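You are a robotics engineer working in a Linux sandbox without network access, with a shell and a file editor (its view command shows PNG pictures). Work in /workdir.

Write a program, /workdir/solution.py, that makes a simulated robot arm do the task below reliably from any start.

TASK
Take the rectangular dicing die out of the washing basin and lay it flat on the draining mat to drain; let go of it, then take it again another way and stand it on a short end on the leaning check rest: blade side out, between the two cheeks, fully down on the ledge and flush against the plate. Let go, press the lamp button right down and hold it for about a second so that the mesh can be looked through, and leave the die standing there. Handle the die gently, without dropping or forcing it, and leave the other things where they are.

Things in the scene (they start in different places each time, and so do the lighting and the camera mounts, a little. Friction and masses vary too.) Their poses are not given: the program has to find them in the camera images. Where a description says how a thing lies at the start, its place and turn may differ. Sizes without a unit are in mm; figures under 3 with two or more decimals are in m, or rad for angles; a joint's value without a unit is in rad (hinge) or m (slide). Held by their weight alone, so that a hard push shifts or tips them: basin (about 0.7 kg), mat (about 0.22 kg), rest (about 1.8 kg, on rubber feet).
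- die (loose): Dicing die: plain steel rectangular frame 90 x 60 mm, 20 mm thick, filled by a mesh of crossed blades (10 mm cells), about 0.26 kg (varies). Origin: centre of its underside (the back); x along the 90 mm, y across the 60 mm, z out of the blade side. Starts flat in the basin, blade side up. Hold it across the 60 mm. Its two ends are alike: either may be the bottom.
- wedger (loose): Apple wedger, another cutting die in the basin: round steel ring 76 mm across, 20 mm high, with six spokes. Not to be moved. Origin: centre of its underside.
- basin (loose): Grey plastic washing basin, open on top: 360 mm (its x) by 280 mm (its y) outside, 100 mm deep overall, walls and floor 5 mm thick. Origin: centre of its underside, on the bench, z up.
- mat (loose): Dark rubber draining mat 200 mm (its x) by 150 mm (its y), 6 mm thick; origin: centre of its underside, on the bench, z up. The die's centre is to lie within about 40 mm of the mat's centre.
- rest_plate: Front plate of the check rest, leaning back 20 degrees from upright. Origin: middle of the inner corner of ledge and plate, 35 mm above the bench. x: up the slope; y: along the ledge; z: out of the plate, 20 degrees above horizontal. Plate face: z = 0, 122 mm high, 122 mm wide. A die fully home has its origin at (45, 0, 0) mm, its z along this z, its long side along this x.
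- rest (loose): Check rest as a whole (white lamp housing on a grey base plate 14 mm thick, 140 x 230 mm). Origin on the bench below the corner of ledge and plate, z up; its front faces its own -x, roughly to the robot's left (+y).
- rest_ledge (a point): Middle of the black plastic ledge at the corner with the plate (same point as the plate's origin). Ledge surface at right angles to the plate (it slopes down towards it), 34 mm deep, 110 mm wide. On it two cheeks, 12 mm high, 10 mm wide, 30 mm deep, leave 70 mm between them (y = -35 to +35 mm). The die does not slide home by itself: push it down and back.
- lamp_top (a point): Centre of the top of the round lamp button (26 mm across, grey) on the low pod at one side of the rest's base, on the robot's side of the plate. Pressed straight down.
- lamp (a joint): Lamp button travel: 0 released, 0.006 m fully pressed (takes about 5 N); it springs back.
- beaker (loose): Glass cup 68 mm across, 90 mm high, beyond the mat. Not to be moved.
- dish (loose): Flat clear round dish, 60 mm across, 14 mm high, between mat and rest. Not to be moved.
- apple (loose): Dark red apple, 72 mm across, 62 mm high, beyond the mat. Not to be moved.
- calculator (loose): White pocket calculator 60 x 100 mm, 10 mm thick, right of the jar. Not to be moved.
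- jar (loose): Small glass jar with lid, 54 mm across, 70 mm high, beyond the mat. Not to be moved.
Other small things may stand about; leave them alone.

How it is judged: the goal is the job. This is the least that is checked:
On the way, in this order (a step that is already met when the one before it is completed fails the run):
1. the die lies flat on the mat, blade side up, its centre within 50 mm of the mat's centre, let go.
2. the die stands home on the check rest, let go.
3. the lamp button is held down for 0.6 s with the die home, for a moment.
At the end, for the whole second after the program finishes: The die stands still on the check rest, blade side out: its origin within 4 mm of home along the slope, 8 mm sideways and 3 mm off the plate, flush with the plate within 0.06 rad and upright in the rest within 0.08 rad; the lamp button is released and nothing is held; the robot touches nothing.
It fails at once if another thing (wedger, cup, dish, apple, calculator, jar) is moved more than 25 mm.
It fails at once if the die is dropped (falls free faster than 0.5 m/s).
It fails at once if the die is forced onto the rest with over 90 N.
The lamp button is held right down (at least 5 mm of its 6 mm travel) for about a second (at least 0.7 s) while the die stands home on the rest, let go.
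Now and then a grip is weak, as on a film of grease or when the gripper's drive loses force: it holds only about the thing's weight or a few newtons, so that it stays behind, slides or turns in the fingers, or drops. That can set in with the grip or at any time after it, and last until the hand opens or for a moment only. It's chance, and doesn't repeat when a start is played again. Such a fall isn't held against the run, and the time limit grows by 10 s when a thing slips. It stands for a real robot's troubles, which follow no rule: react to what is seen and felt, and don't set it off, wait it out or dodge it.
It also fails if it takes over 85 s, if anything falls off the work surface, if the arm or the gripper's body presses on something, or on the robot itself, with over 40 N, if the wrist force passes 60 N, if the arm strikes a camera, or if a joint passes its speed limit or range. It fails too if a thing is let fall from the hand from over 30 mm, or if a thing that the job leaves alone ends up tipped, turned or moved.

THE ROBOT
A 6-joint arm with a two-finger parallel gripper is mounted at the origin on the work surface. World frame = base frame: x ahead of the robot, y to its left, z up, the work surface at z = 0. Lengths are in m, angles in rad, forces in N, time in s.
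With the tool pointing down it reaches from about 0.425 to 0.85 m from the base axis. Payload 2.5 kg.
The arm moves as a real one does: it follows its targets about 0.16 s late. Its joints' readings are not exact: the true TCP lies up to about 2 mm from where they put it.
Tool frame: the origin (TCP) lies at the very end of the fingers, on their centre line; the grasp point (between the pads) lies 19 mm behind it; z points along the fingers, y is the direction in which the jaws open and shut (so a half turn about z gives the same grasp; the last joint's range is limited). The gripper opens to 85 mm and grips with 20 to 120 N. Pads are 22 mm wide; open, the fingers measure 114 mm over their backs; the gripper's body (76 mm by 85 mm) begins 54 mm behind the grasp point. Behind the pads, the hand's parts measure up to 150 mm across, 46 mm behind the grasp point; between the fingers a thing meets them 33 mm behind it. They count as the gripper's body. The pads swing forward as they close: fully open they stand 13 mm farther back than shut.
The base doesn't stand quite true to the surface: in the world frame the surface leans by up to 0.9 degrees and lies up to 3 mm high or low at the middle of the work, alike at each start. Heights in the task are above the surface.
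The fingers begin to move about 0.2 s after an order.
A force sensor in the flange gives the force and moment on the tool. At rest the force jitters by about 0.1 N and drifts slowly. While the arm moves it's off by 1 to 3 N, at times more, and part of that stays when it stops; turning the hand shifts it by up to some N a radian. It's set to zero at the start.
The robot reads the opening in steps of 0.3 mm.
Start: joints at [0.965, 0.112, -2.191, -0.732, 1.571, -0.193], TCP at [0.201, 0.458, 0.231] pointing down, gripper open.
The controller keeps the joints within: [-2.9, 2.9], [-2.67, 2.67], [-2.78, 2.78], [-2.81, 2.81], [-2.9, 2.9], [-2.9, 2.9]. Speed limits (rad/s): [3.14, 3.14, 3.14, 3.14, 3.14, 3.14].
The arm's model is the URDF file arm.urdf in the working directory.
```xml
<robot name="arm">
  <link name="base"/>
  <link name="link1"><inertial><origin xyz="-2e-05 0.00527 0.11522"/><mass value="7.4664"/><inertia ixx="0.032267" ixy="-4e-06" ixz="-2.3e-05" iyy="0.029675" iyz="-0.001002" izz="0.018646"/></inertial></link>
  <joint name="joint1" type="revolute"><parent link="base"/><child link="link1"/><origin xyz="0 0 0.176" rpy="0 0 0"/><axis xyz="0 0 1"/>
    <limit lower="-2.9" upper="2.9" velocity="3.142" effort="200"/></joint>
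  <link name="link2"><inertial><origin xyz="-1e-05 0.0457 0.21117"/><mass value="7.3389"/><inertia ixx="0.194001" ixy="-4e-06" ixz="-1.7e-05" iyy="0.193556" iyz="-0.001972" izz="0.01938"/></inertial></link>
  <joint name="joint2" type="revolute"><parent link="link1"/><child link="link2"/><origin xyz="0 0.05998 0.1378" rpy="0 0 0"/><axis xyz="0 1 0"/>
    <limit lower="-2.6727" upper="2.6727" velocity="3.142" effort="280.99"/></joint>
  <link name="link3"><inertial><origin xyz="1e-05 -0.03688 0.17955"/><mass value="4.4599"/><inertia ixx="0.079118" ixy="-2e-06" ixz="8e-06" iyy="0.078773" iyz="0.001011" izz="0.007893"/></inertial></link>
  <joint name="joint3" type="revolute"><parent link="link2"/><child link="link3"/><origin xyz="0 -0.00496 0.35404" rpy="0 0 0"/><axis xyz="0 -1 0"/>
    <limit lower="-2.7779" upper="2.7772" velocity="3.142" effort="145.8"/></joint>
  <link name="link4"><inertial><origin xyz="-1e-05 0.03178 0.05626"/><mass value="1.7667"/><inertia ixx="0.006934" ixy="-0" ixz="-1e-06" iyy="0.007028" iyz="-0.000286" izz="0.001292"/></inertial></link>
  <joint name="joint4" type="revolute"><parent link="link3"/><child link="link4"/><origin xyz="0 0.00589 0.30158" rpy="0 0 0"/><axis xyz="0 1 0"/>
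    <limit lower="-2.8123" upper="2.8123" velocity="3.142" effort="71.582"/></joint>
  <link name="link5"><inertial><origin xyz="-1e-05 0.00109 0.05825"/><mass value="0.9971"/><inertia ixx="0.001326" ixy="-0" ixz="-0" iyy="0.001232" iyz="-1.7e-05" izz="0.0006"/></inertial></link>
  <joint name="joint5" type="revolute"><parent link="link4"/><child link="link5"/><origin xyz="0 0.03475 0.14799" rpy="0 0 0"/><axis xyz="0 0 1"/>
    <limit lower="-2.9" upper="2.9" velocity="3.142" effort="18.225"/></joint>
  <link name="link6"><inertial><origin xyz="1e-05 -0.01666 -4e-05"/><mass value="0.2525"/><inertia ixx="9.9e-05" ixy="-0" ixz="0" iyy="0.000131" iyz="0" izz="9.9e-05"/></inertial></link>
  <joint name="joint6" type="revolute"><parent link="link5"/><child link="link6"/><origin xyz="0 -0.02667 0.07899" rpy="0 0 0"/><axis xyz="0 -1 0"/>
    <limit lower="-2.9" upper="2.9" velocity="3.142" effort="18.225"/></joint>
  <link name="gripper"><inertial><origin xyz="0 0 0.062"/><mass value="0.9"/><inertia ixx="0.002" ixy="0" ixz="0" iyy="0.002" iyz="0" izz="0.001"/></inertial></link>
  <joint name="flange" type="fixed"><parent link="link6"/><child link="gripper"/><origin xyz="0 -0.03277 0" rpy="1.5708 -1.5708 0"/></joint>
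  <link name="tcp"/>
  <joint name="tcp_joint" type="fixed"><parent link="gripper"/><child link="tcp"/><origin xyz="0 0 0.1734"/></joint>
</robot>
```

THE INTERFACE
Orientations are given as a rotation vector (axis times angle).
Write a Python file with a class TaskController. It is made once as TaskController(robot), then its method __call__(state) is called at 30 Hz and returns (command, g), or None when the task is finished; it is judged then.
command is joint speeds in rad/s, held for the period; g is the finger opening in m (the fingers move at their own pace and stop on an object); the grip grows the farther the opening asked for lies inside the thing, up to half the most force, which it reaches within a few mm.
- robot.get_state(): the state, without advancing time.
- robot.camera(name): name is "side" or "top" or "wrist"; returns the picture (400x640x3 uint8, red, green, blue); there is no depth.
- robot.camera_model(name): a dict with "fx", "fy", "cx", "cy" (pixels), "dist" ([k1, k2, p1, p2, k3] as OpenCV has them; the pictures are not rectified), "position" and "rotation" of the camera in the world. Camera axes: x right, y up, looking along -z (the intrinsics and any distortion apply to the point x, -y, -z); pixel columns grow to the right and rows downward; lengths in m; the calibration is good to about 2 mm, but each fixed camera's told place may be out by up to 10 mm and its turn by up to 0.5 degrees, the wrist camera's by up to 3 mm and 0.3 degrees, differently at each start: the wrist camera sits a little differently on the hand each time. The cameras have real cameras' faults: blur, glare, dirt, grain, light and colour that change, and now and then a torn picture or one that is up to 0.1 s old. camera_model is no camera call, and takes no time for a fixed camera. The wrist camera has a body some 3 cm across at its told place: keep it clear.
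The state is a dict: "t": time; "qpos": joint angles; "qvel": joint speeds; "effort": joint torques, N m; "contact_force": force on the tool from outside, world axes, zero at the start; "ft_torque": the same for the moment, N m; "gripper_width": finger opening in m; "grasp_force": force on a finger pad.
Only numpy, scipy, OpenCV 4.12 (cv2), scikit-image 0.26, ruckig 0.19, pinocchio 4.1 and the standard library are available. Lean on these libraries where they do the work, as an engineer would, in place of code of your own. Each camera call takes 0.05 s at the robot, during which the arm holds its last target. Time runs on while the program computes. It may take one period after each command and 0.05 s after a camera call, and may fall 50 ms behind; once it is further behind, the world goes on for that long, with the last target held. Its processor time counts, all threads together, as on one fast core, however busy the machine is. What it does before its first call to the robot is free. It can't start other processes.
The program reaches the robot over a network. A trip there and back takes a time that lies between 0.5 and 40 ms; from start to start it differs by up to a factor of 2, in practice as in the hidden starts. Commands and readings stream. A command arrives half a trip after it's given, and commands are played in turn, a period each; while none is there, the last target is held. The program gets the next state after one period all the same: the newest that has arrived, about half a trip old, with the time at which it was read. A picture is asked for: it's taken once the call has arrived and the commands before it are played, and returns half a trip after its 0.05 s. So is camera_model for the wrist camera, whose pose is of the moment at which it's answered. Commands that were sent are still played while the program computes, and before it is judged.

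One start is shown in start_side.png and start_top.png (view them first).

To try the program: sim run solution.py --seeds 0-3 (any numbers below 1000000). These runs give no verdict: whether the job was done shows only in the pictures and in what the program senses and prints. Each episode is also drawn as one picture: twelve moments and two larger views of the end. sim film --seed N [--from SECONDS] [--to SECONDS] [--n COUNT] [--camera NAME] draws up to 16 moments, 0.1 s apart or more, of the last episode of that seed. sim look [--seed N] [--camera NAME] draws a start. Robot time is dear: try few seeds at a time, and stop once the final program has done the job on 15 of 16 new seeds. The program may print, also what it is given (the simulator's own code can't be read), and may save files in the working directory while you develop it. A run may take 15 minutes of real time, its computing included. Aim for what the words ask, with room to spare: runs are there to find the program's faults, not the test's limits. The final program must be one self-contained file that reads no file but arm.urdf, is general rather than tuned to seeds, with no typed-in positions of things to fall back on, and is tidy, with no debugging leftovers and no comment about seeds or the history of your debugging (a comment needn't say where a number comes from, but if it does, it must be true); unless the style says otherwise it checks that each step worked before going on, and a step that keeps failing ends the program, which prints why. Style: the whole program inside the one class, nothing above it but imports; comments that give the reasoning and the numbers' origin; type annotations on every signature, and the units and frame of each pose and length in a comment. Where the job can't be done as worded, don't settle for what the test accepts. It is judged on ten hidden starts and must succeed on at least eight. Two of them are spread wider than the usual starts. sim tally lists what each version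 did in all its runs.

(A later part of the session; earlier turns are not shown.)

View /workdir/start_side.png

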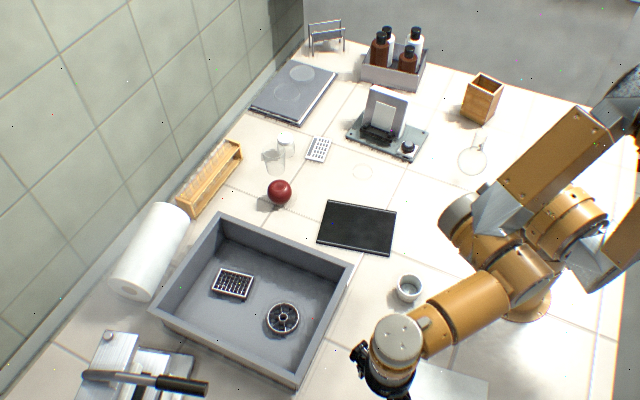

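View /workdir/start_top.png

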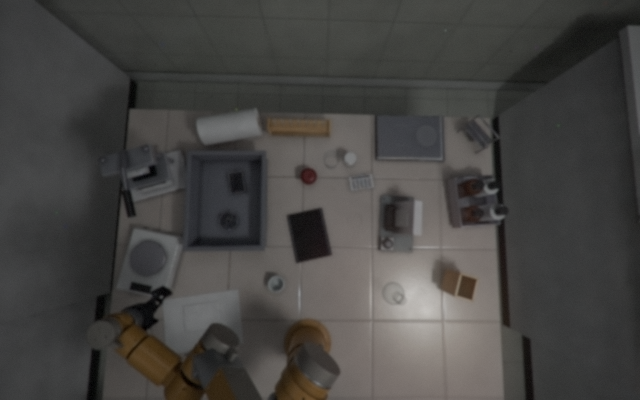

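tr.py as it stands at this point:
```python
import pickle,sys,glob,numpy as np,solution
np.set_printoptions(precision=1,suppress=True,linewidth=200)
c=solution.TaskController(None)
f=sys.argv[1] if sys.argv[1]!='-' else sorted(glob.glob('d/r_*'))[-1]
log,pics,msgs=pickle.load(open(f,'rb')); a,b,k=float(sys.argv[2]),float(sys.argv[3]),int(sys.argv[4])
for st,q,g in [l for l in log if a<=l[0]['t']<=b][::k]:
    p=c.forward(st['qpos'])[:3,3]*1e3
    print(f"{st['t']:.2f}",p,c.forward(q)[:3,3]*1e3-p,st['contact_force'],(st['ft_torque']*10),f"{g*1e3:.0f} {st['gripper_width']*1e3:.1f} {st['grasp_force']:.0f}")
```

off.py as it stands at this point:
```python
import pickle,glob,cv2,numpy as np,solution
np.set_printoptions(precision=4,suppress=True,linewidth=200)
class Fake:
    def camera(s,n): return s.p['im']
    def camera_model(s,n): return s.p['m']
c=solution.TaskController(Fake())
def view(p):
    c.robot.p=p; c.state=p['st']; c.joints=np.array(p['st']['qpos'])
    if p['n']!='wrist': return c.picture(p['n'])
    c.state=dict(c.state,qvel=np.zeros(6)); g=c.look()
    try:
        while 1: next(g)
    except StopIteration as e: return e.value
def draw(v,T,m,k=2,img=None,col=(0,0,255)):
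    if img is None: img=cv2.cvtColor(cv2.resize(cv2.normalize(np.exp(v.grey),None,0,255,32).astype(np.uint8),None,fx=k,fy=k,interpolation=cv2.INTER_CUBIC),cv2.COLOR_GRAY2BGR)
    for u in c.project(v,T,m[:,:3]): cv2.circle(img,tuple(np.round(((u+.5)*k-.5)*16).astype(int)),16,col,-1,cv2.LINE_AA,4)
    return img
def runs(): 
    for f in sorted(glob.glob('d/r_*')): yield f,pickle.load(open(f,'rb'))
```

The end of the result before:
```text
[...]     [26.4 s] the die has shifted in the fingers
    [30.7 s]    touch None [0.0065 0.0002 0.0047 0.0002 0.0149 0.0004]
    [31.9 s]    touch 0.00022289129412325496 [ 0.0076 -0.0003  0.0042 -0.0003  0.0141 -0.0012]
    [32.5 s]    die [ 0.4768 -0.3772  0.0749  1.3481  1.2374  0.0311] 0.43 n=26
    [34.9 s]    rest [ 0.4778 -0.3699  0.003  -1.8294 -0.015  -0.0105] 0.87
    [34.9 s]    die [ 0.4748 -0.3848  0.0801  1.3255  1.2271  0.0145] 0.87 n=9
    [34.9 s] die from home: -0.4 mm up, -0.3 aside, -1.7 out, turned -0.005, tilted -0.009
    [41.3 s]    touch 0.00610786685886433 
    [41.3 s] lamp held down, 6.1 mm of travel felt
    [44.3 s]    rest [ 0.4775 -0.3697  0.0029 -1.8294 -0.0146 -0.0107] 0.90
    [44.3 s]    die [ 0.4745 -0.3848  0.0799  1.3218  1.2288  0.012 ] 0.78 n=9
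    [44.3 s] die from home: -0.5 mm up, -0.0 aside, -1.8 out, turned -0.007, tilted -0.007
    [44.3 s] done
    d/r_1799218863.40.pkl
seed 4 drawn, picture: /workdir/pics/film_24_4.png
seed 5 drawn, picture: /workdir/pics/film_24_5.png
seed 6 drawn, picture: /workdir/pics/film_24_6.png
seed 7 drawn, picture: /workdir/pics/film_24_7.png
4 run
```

```bash
cd /workdir; python3 tr.py d/r_1799218863.40.pkl 23.4 33.5 5; python3 - <<'E'
from off import *
def P(f,ts):
    log,pics,msgs=pickle.load(open(f,'rb')); return [min(pics,key=lambda p:abs(p['st']['t']-t)) for t in ts]
ps=P('d/r_1799218863.40.pkl',(23.2,26.2,32.3))+P('d/r_1799218856.96.pkl',(25.2,32.7,41.4))+P('d/r_1799218858.31.pkl',(4.3,25.4,33))
ims=[cv2.resize(cv2.normalize(p['im'][40:,120:500,::-1],None,0,255,32),None,fx=1.7,fy=1.7,interpolation=cv2.INTER_CUBIC) for p in ps]
cv2.imwrite('a.png',np.vstack([np.hstack(ims[i:i+3]) for i in (0,3,6)]))
E
```

View /workdir/a.png

```text
23.54 [534.5 -51.7  22.4] [-0.   0.   0.7] [-2.1 -1.2 -2.4] [-9.2  0.4  0.4] 45 58.5 65
23.71 [534.3 -51.6  22.6] [ 0.2 -0.  18.7] [-0.5 -1.5 -2.9] [-9.5  0.1  0.1] 45 58.5 65
23.88 [533.3 -51.2  33.1] [ 1.1 -0.5 37.3] [-0.8 -1.3 -3.2] [-10.    0.5   0.5] 45 58.5 65
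24.04 [534.5 -51.6  60.5] [-0.5 -3.  19.9] [-1.2 -2.1 -1.8] [-8.9  0.4  0.4] 45 58.5 65
24.21 [535.  -52.9  78.4] [ -3.8 -18.5   4.3] [-1.  -0.2 -1. ] [-8.   0.4  0.4] 45 58.5 65
24.38 [531.4 -64.4  80.7] [ -6.2 -42.5   6.8] [-1.6 -0.9 -2.4] [-8.2  0.5  0.5] 45 58.5 65
24.54 [526.7 -92.8  84.4] [-10. -65.  10.] [-0.9 -0.6 -1.8] [-6.6  0.6  0.3] 45 58.5 65
24.71 [ 519.5 -137.8   90.3] [-12.7 -78.4  12. ] [-1.8 -0.9 -1.7] [-4.2  0.6  0.3] 45 58.5 65
24.88 [ 511.3 -193.6   99.2] [-13.9 -78.2  10.7] [-1.3  0.4 -1.6] [-1.4  0.2  0.1] 45 58.5 65
25.04 [ 501.7 -249.9  106.4] [-11.5 -65.3   9.3] [-2.   0.6 -3.7] [ 1.4  0.1 -0. ] 45 58.5 65
25.21 [ 493.3 -297.5  112.1] [ -7.4 -43.3   7.1] [-0.2  1.4 -3.6] [ 4.1 -0.7 -0.1] 45 58.5 65
25.38 [ 487.7 -329.5  116. ] [ -3.3 -20.    4.1] [ 0.1  1.2 -3.5] [ 5.8 -1.3 -0.2] 45 58.5 65
25.54 [ 485.1 -344.4  118.1] [ -4.1 -17.6  -7.8] [-0.8  1.5 -3.8] [ 7.1 -1.5 -0.2] 45 58.5 65
25.71 [ 483.4 -356.2  114.9] [ -5.5 -17.2 -13.6] [ 0.4  1.8 -3.6] [ 7.4 -1.9 -0. ] 45 58.5 65
25.88 [ 477.9 -370.1  102.9] [-0.  -3.5 -1.8] [-0.3  1.6 -6.5] [ 7.3 -1.8 -0.3] 45 58.5 65
26.04 [ 477.7 -373.4  101.4] [ 0.2 -0.2 -0.3] [-0.6  1.4 -4.6] [ 7.4 -1.9 -0.1] 45 58.5 65
26.21 [ 478.  -373.6  101.7] [-0.2  0.  -0.6] [-0.7  1.8 -4.9] [ 7.6 -1.7 -0.3] 45 58.5 65
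26.60 [ 477.9 -373.7  101.4] [-0.2 -0.9  1.3] [-0.4  1.8 -4.8] [ 7.7 -2.  -0.2] 45 58.5 65
26.77 [ 477.1 -375.3  102.3] [-0.5 -2.7  3.9] [-0.1  1.4 -5.1] [ 7.4 -1.9 -0.4] 45 58.5 65
26.93 [ 476.6 -377.5  104.7] [-0.5 -2.5  3.5] [ 0.2  1.2 -5.5] [ 8.1 -2.3 -0.1] 45 58.5 65
27.10 [ 476.  -379.3  106.5] [ 0.7  2.4 -7.3] [-0.6  1.2 -5.4] [ 8.6 -2.3 -0.2] 45 58.5 65
27.27 [ 476.5 -378.5  102.6] [ 0.6  3.1 -8.2] [ 0.4  0.5 -5.2] [ 8.2 -2.3  0.1] 45 58.5 65
27.43 [ 476.4 -375.6   94.4] [ 0.6  0.3 -0.1] [-0.6  2.  -6.3] [ 9.5 -2.5 -0.2] 45 58.5 65
27.60 [ 476.9 -375.7   94.5] [ 0.1  0.3 -0.1] [-0.6  1.6 -5.4] [ 8.8 -2.3 -0.2] 45 58.5 65
27.77 [ 477.  -375.7   94.4] [ 0.2  0.5 -0.5] [-0.1  1.7 -5.3] [ 9.  -2.2 -0.3] 45 58.5 65
27.93 [ 476.9 -375.5   94.1] [ 0.2  0.5 -0.7] [ 0.1  0.9 -5.2] [ 8.9 -2.4 -0.2] 45 58.5 65
28.10 [ 476.9 -375.2   93.3] [ 0.3  0.5 -0.6] [-0.2  1.  -4.7] [ 8.8 -2.5 -0.1] 45 58.5 65
28.27 [ 477.  -375.    92.7] [ 0.3  0.5 -0.6] [-0.1  1.1 -4.5] [ 8.9 -2.4 -0.2] 45 58.5 65
28.43 [ 477.  -374.8   92.1] [ 0.3  0.5 -0.6] [-0.3  1.2 -5.1] [ 8.9 -2.5 -0.2] 45 58.5 65
28.60 [ 477.1 -374.6   91.5] [ 0.3  0.5 -0.6] [-0.1  1.6 -5. ] [ 8.9 -2.3 -0.2] 45 58.5 65
28.77 [ 477.1 -374.4   90.8] [ 0.3  0.5 -0.6] [-0.2  1.7 -5. ] [ 9.1 -2.3 -0.4] 45 58.5 65
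28.93 [ 477.2 -374.2   90.2] [ 0.3  0.5 -0.6] [ 0.   1.9 -4.9] [ 9.  -2.4 -0.2] 45 58.5 65
29.10 [ 477.2 -374.    89.6] [ 0.3  0.5 -0.6] [ 0.2  2.1 -5.2] [ 9.1 -2.5 -0.3] 45 58.5 65
29.27 [ 477.3 -373.8   88.9] [ 0.3  0.5 -0.6] [ 0.2  2.  -5.2] [ 9.1 -2.5 -0.2] 45 58.5 65
29.43 [ 477.3 -373.5   88.3] [ 0.3  0.5 -0.6] [ 0.5  1.6 -5.1] [ 9.1 -2.6 -0.2] 45 58.5 65
29.60 [ 477.4 -373.3   87.7] [ 0.3  0.5 -0.6] [-0.2  1.9 -4.8] [ 9.1 -2.4 -0.2] 45 58.5 65
29.77 [ 477.4 -373.1   87. ] [ 0.3  0.4 -0.6] [-0.4  1.6 -5.2] [ 9.2 -2.4 -0.3] 45 58.5 65
29.93 [ 477.5 -372.9   86.4] [ 0.3  0.4 -0.6] [-0.4  2.  -5.3] [ 9.1 -2.2 -0.3] 45 58.5 65
30.10 [ 477.5 -372.7   85.8] [ 0.3  0.4 -0.6] [-0.6  2.4 -5.1] [ 9.1 -2.3 -0.2] 45 58.5 65
30.27 [ 477.6 -372.4   85.2] [ 0.3  0.4 -0.6] [-0.8  1.7 -4.7] [ 9.2 -2.4 -0.2] 45 58.5 65
30.43 [ 477.6 -372.2   84.5] [ 0.3  0.4 -0.6] [-0.7  2.  -4.7] [ 9.2 -2.4 -0.3] 45 58.5 65
30.60 [ 477.7 -372.    83.9] [ 0.3  0.4 -0.6] [-0.9  2.2 -4.7] [ 9.4 -2.2 -0.2] 45 58.5 65
30.77 [ 477.7 -371.8   83.3] [ 0.3  0.4 -0.4] [-0.9  2.2 -4.8] [ 9.4 -2.3 -0.5] 45 58.5 65
30.93 [ 477.8 -371.6   82.7] [0.2 0.2 0.2] [-0.5  2.3 -5.3] [ 9.5 -2.4 -0.3] 45 58.5 65
31.10 [ 477.8 -371.6   82.7] [0.2 0.2 0.2] [-0.2  2.2 -5.3] [ 9.6 -2.4 -0.5] 45 58.5 65
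31.27 [ 477.8 -371.6   82.7] [ 0.1 -0.3  0.1] [-0.4  2.3 -5.1] [ 9.5 -2.3 -0.4] 45 58.5 65
31.43 [ 477.9 -371.7   82.6] [-0.2 -0.7 -0. ] [-0.5  2.4 -5. ] [ 9.8 -2.4 -0.3] 45 58.5 65
31.60 [ 478.1 -371.7   82.4] [-0.5 -1.1 -0. ] [-0.4  2.5 -4.5] [10.5 -2.2 -0.7] 45 58.5 65
31.77 [ 478.1 -372.    82.3] [-0.3  0.   0.4] [ 0.2  5.7 -3.1] [14.4 -2.4 -1.6] 45 58.5 66
31.93 [ 478.1 -372.2   82.2] [-0.3  0.1  0.5] [ 0.5  6.7 -2.7] [15.9 -2.6 -1.8] 45 58.5 66
32.10 [ 478.1 -372.2   82.2] [-0.3  0.1  0.5] [ 0.6  6.8 -2.4] [16.3 -2.8 -1.9] 45 58.5 66
32.27 [ 478.1 -372.2   82.2] [-0.3  0.1  0.5] [ 0.6  6.9 -2.3] [16.3 -2.8 -1.8] 45 58.5 66
32.68 [ 478.1 -372.2   82.2] [ 0. -0.  0.] [ 0.3  6.8 -2.3] [16.2 -2.7 -1.8] 85 58.5 66
32.85 [ 478.1 -372.2   82.2] [ 0. -0.  0.] [ 0.6  6.8 -2.1] [16.2 -2.8 -1.7] 85 58.5 66
33.02 [ 477.4 -373.1   82.9] [ 0.8  1.  -0.6] [-0.2  2.2 -2.8] [ 5.9 -1.6 -0.3] 85 79.1 0
33.18 [ 477.3 -373.2   83. ] [ 0.8  1.1 -0.8] [-0.1  1.5 -2. ] [ 5.2 -1.3 -0.1] 85 84.9 0
33.35 [ 477.1 -373.2   83. ] [2.5 6.5 6.4] [ 0.2  1.5 -1.7] [ 5.1 -1.4 -0.2] 85 84.9 0
```

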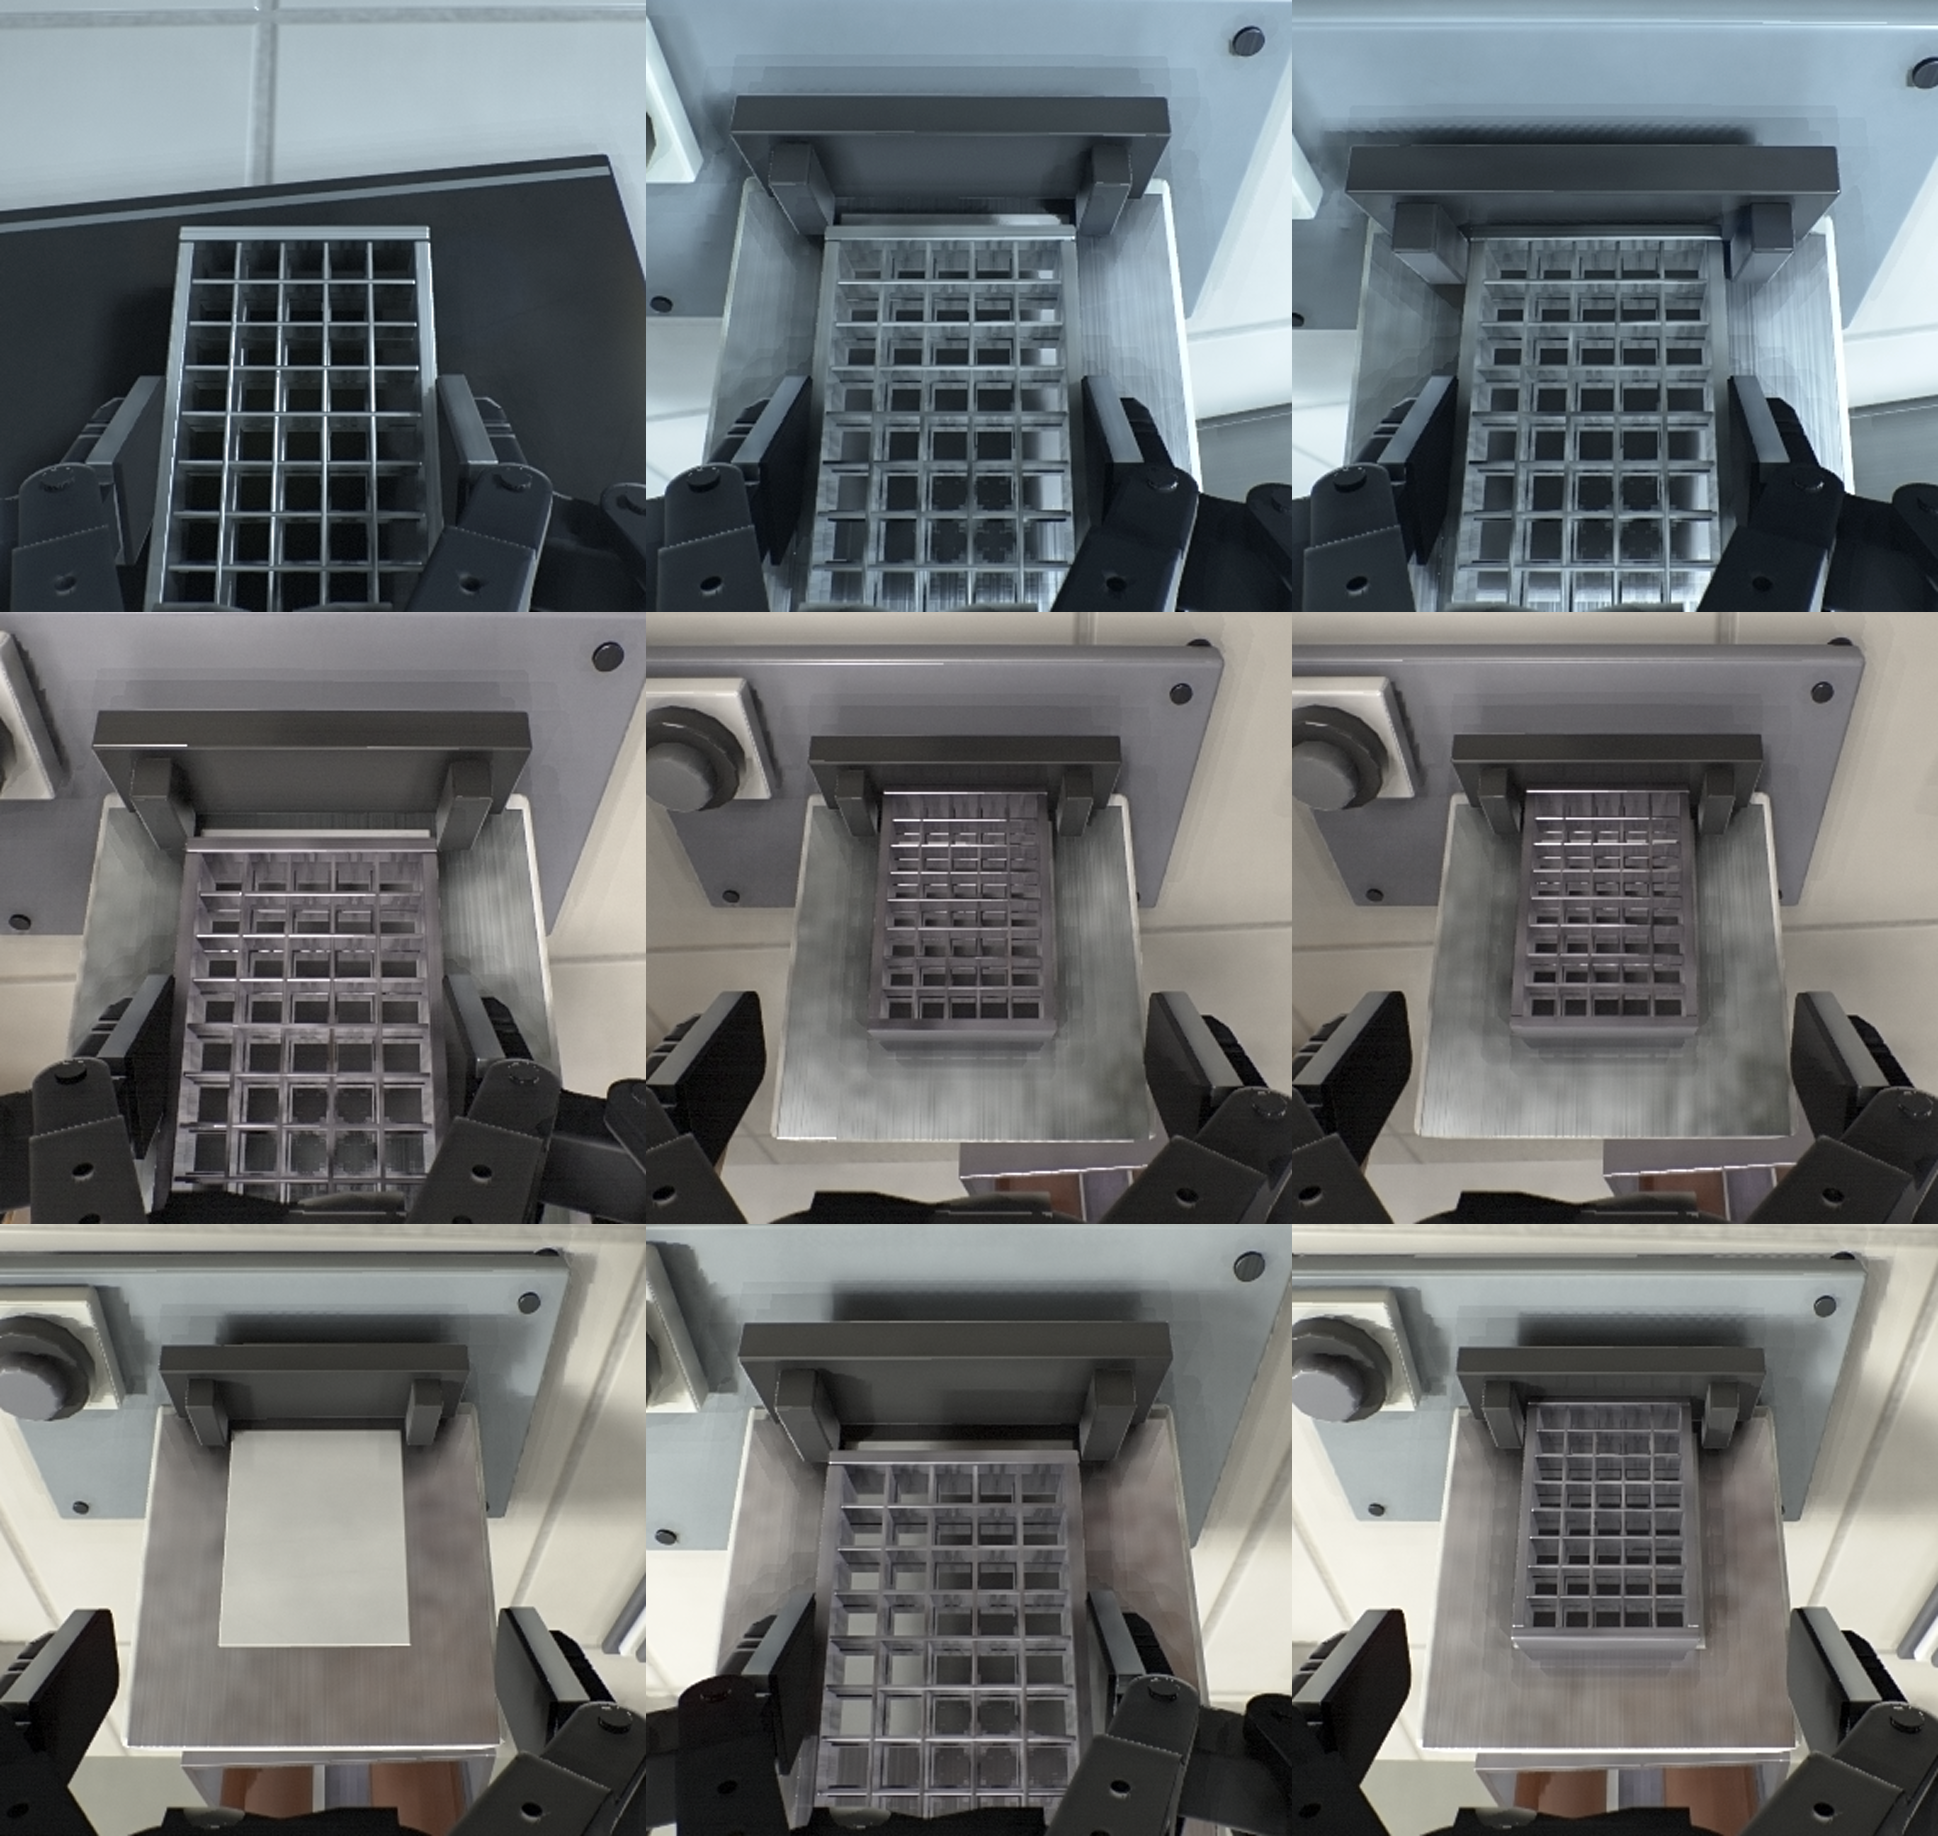

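```bash
cd /workdir; cat > t8.py <<'E'
from off import *
rng=np.random.default_rng(0)
for f,(log,pics,msgs) in runs():
    ps=[p for p in pics if p['n']=='wrist' and 'stand_on_rest' in p['where']]
    if not ps or '103.89' in f: continue
    p=ps[0]; v=view(p); g=c.hand()@p['held']
    tight=(.0005,.0005,.0005,.002,.003,.002)
    u=[round(c.fit(v,g,c.die_marks,sl,r)[1],2) for sl,r in ((tight,(1,)),(np.array(tight)/5,(1,)),((.01,.005,.01,.01,.05,.01),(3,2,2)))]
    pivot=c.pose((0,0,.012)); gs=[g@c.pose((0,0,-s))@pivot@c.pose(pitch=t)@np.linalg.inv(pivot) for s in (0,.008) for t in sorted(np.arange(-.9,1,.15),key=abs)]
    d,sc=c.match_die(v,gs,(.03,.003),(.01,.005,.01,.01,.05,.01))
    w=[round(c.fit(v,g@c.pose((x,0,z),pitch=a),c.die_marks,np.array(tight)/5,(1,))[1],2) for x,z,a in ((.002,0,0),(.004,0,0),(.006,0,0),(.01025,0,0),(-.01025,0,0),(0,.003,0),(0,.006,0),(0,0,.1),(0,0,-.1),(0,0,.25))]
    print(u,c.unpose(np.linalg.solve(g,d))[[0,1,2,4]],round(sc,2),w)
E
python3 t8.py
```

```text
[0.52, 0.5, 0.53] [ 0.0119 -0.0002 -0.0003 -0.0831] 0.63 [-0.02, -0.0, -0.08, 0.44, 0.37, 0.09, -0.09, 0.02, 0.07, -0.15]
[0.68, 0.68, 0.72] [-0.0005  0.      0.0008  0.0138] 0.73 [0.13, -0.01, 0.04, 0.61, 0.54, 0.33, -0.19, 0.19, 0.19, 0.05]
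[0.47, 0.47, 0.52] [ 0.0119 -0.0003 -0.0006 -0.0812] 0.62 [-0.07, -0.0, -0.07, 0.42, 0.34, 0.1, -0.15, 0.03, 0.12, -0.14]
[0.68, 0.68, 0.66] [ 0.0002 -0.     -0.0005 -0.0131] 0.69 [0.03, -0.0, 0.04, 0.61, 0.55, 0.25, -0.19, 0.09, 0.17, -0.1]
[0.26, 0.26, 0.28] [ 0.0003 -0.0001 -0.0001 -0.0257] 0.28 [-0.28, -0.27, -0.21, 0.19, 0.15, -0.13, -0.25, -0.18, -0.1, -0.32]
[0.49, 0.5, 0.52] [ 0.0002 -0.0006  0.0004 -0.0201] 0.52 [-0.04, -0.06, -0.21, 0.43, 0.41, 0.1, -0.16, 0.07, 0.01, -0.15]
[0.64, 0.63, 0.62] [-0.0004 -0.0004  0.0013  0.0155] 0.62 [-0.03, -0.09, -0.12, 0.56, 0.5, 0.31, -0.1, -0.01, 0.14, -0.17]
[0.4, 0.37, 0.41] [ 0.0122 -0.0002 -0.0002 -0.1174] 0.51 [-0.12, -0.04, -0.12, 0.31, 0.26, 0.1, -0.25, -0.01, 0.03, -0.17]
```

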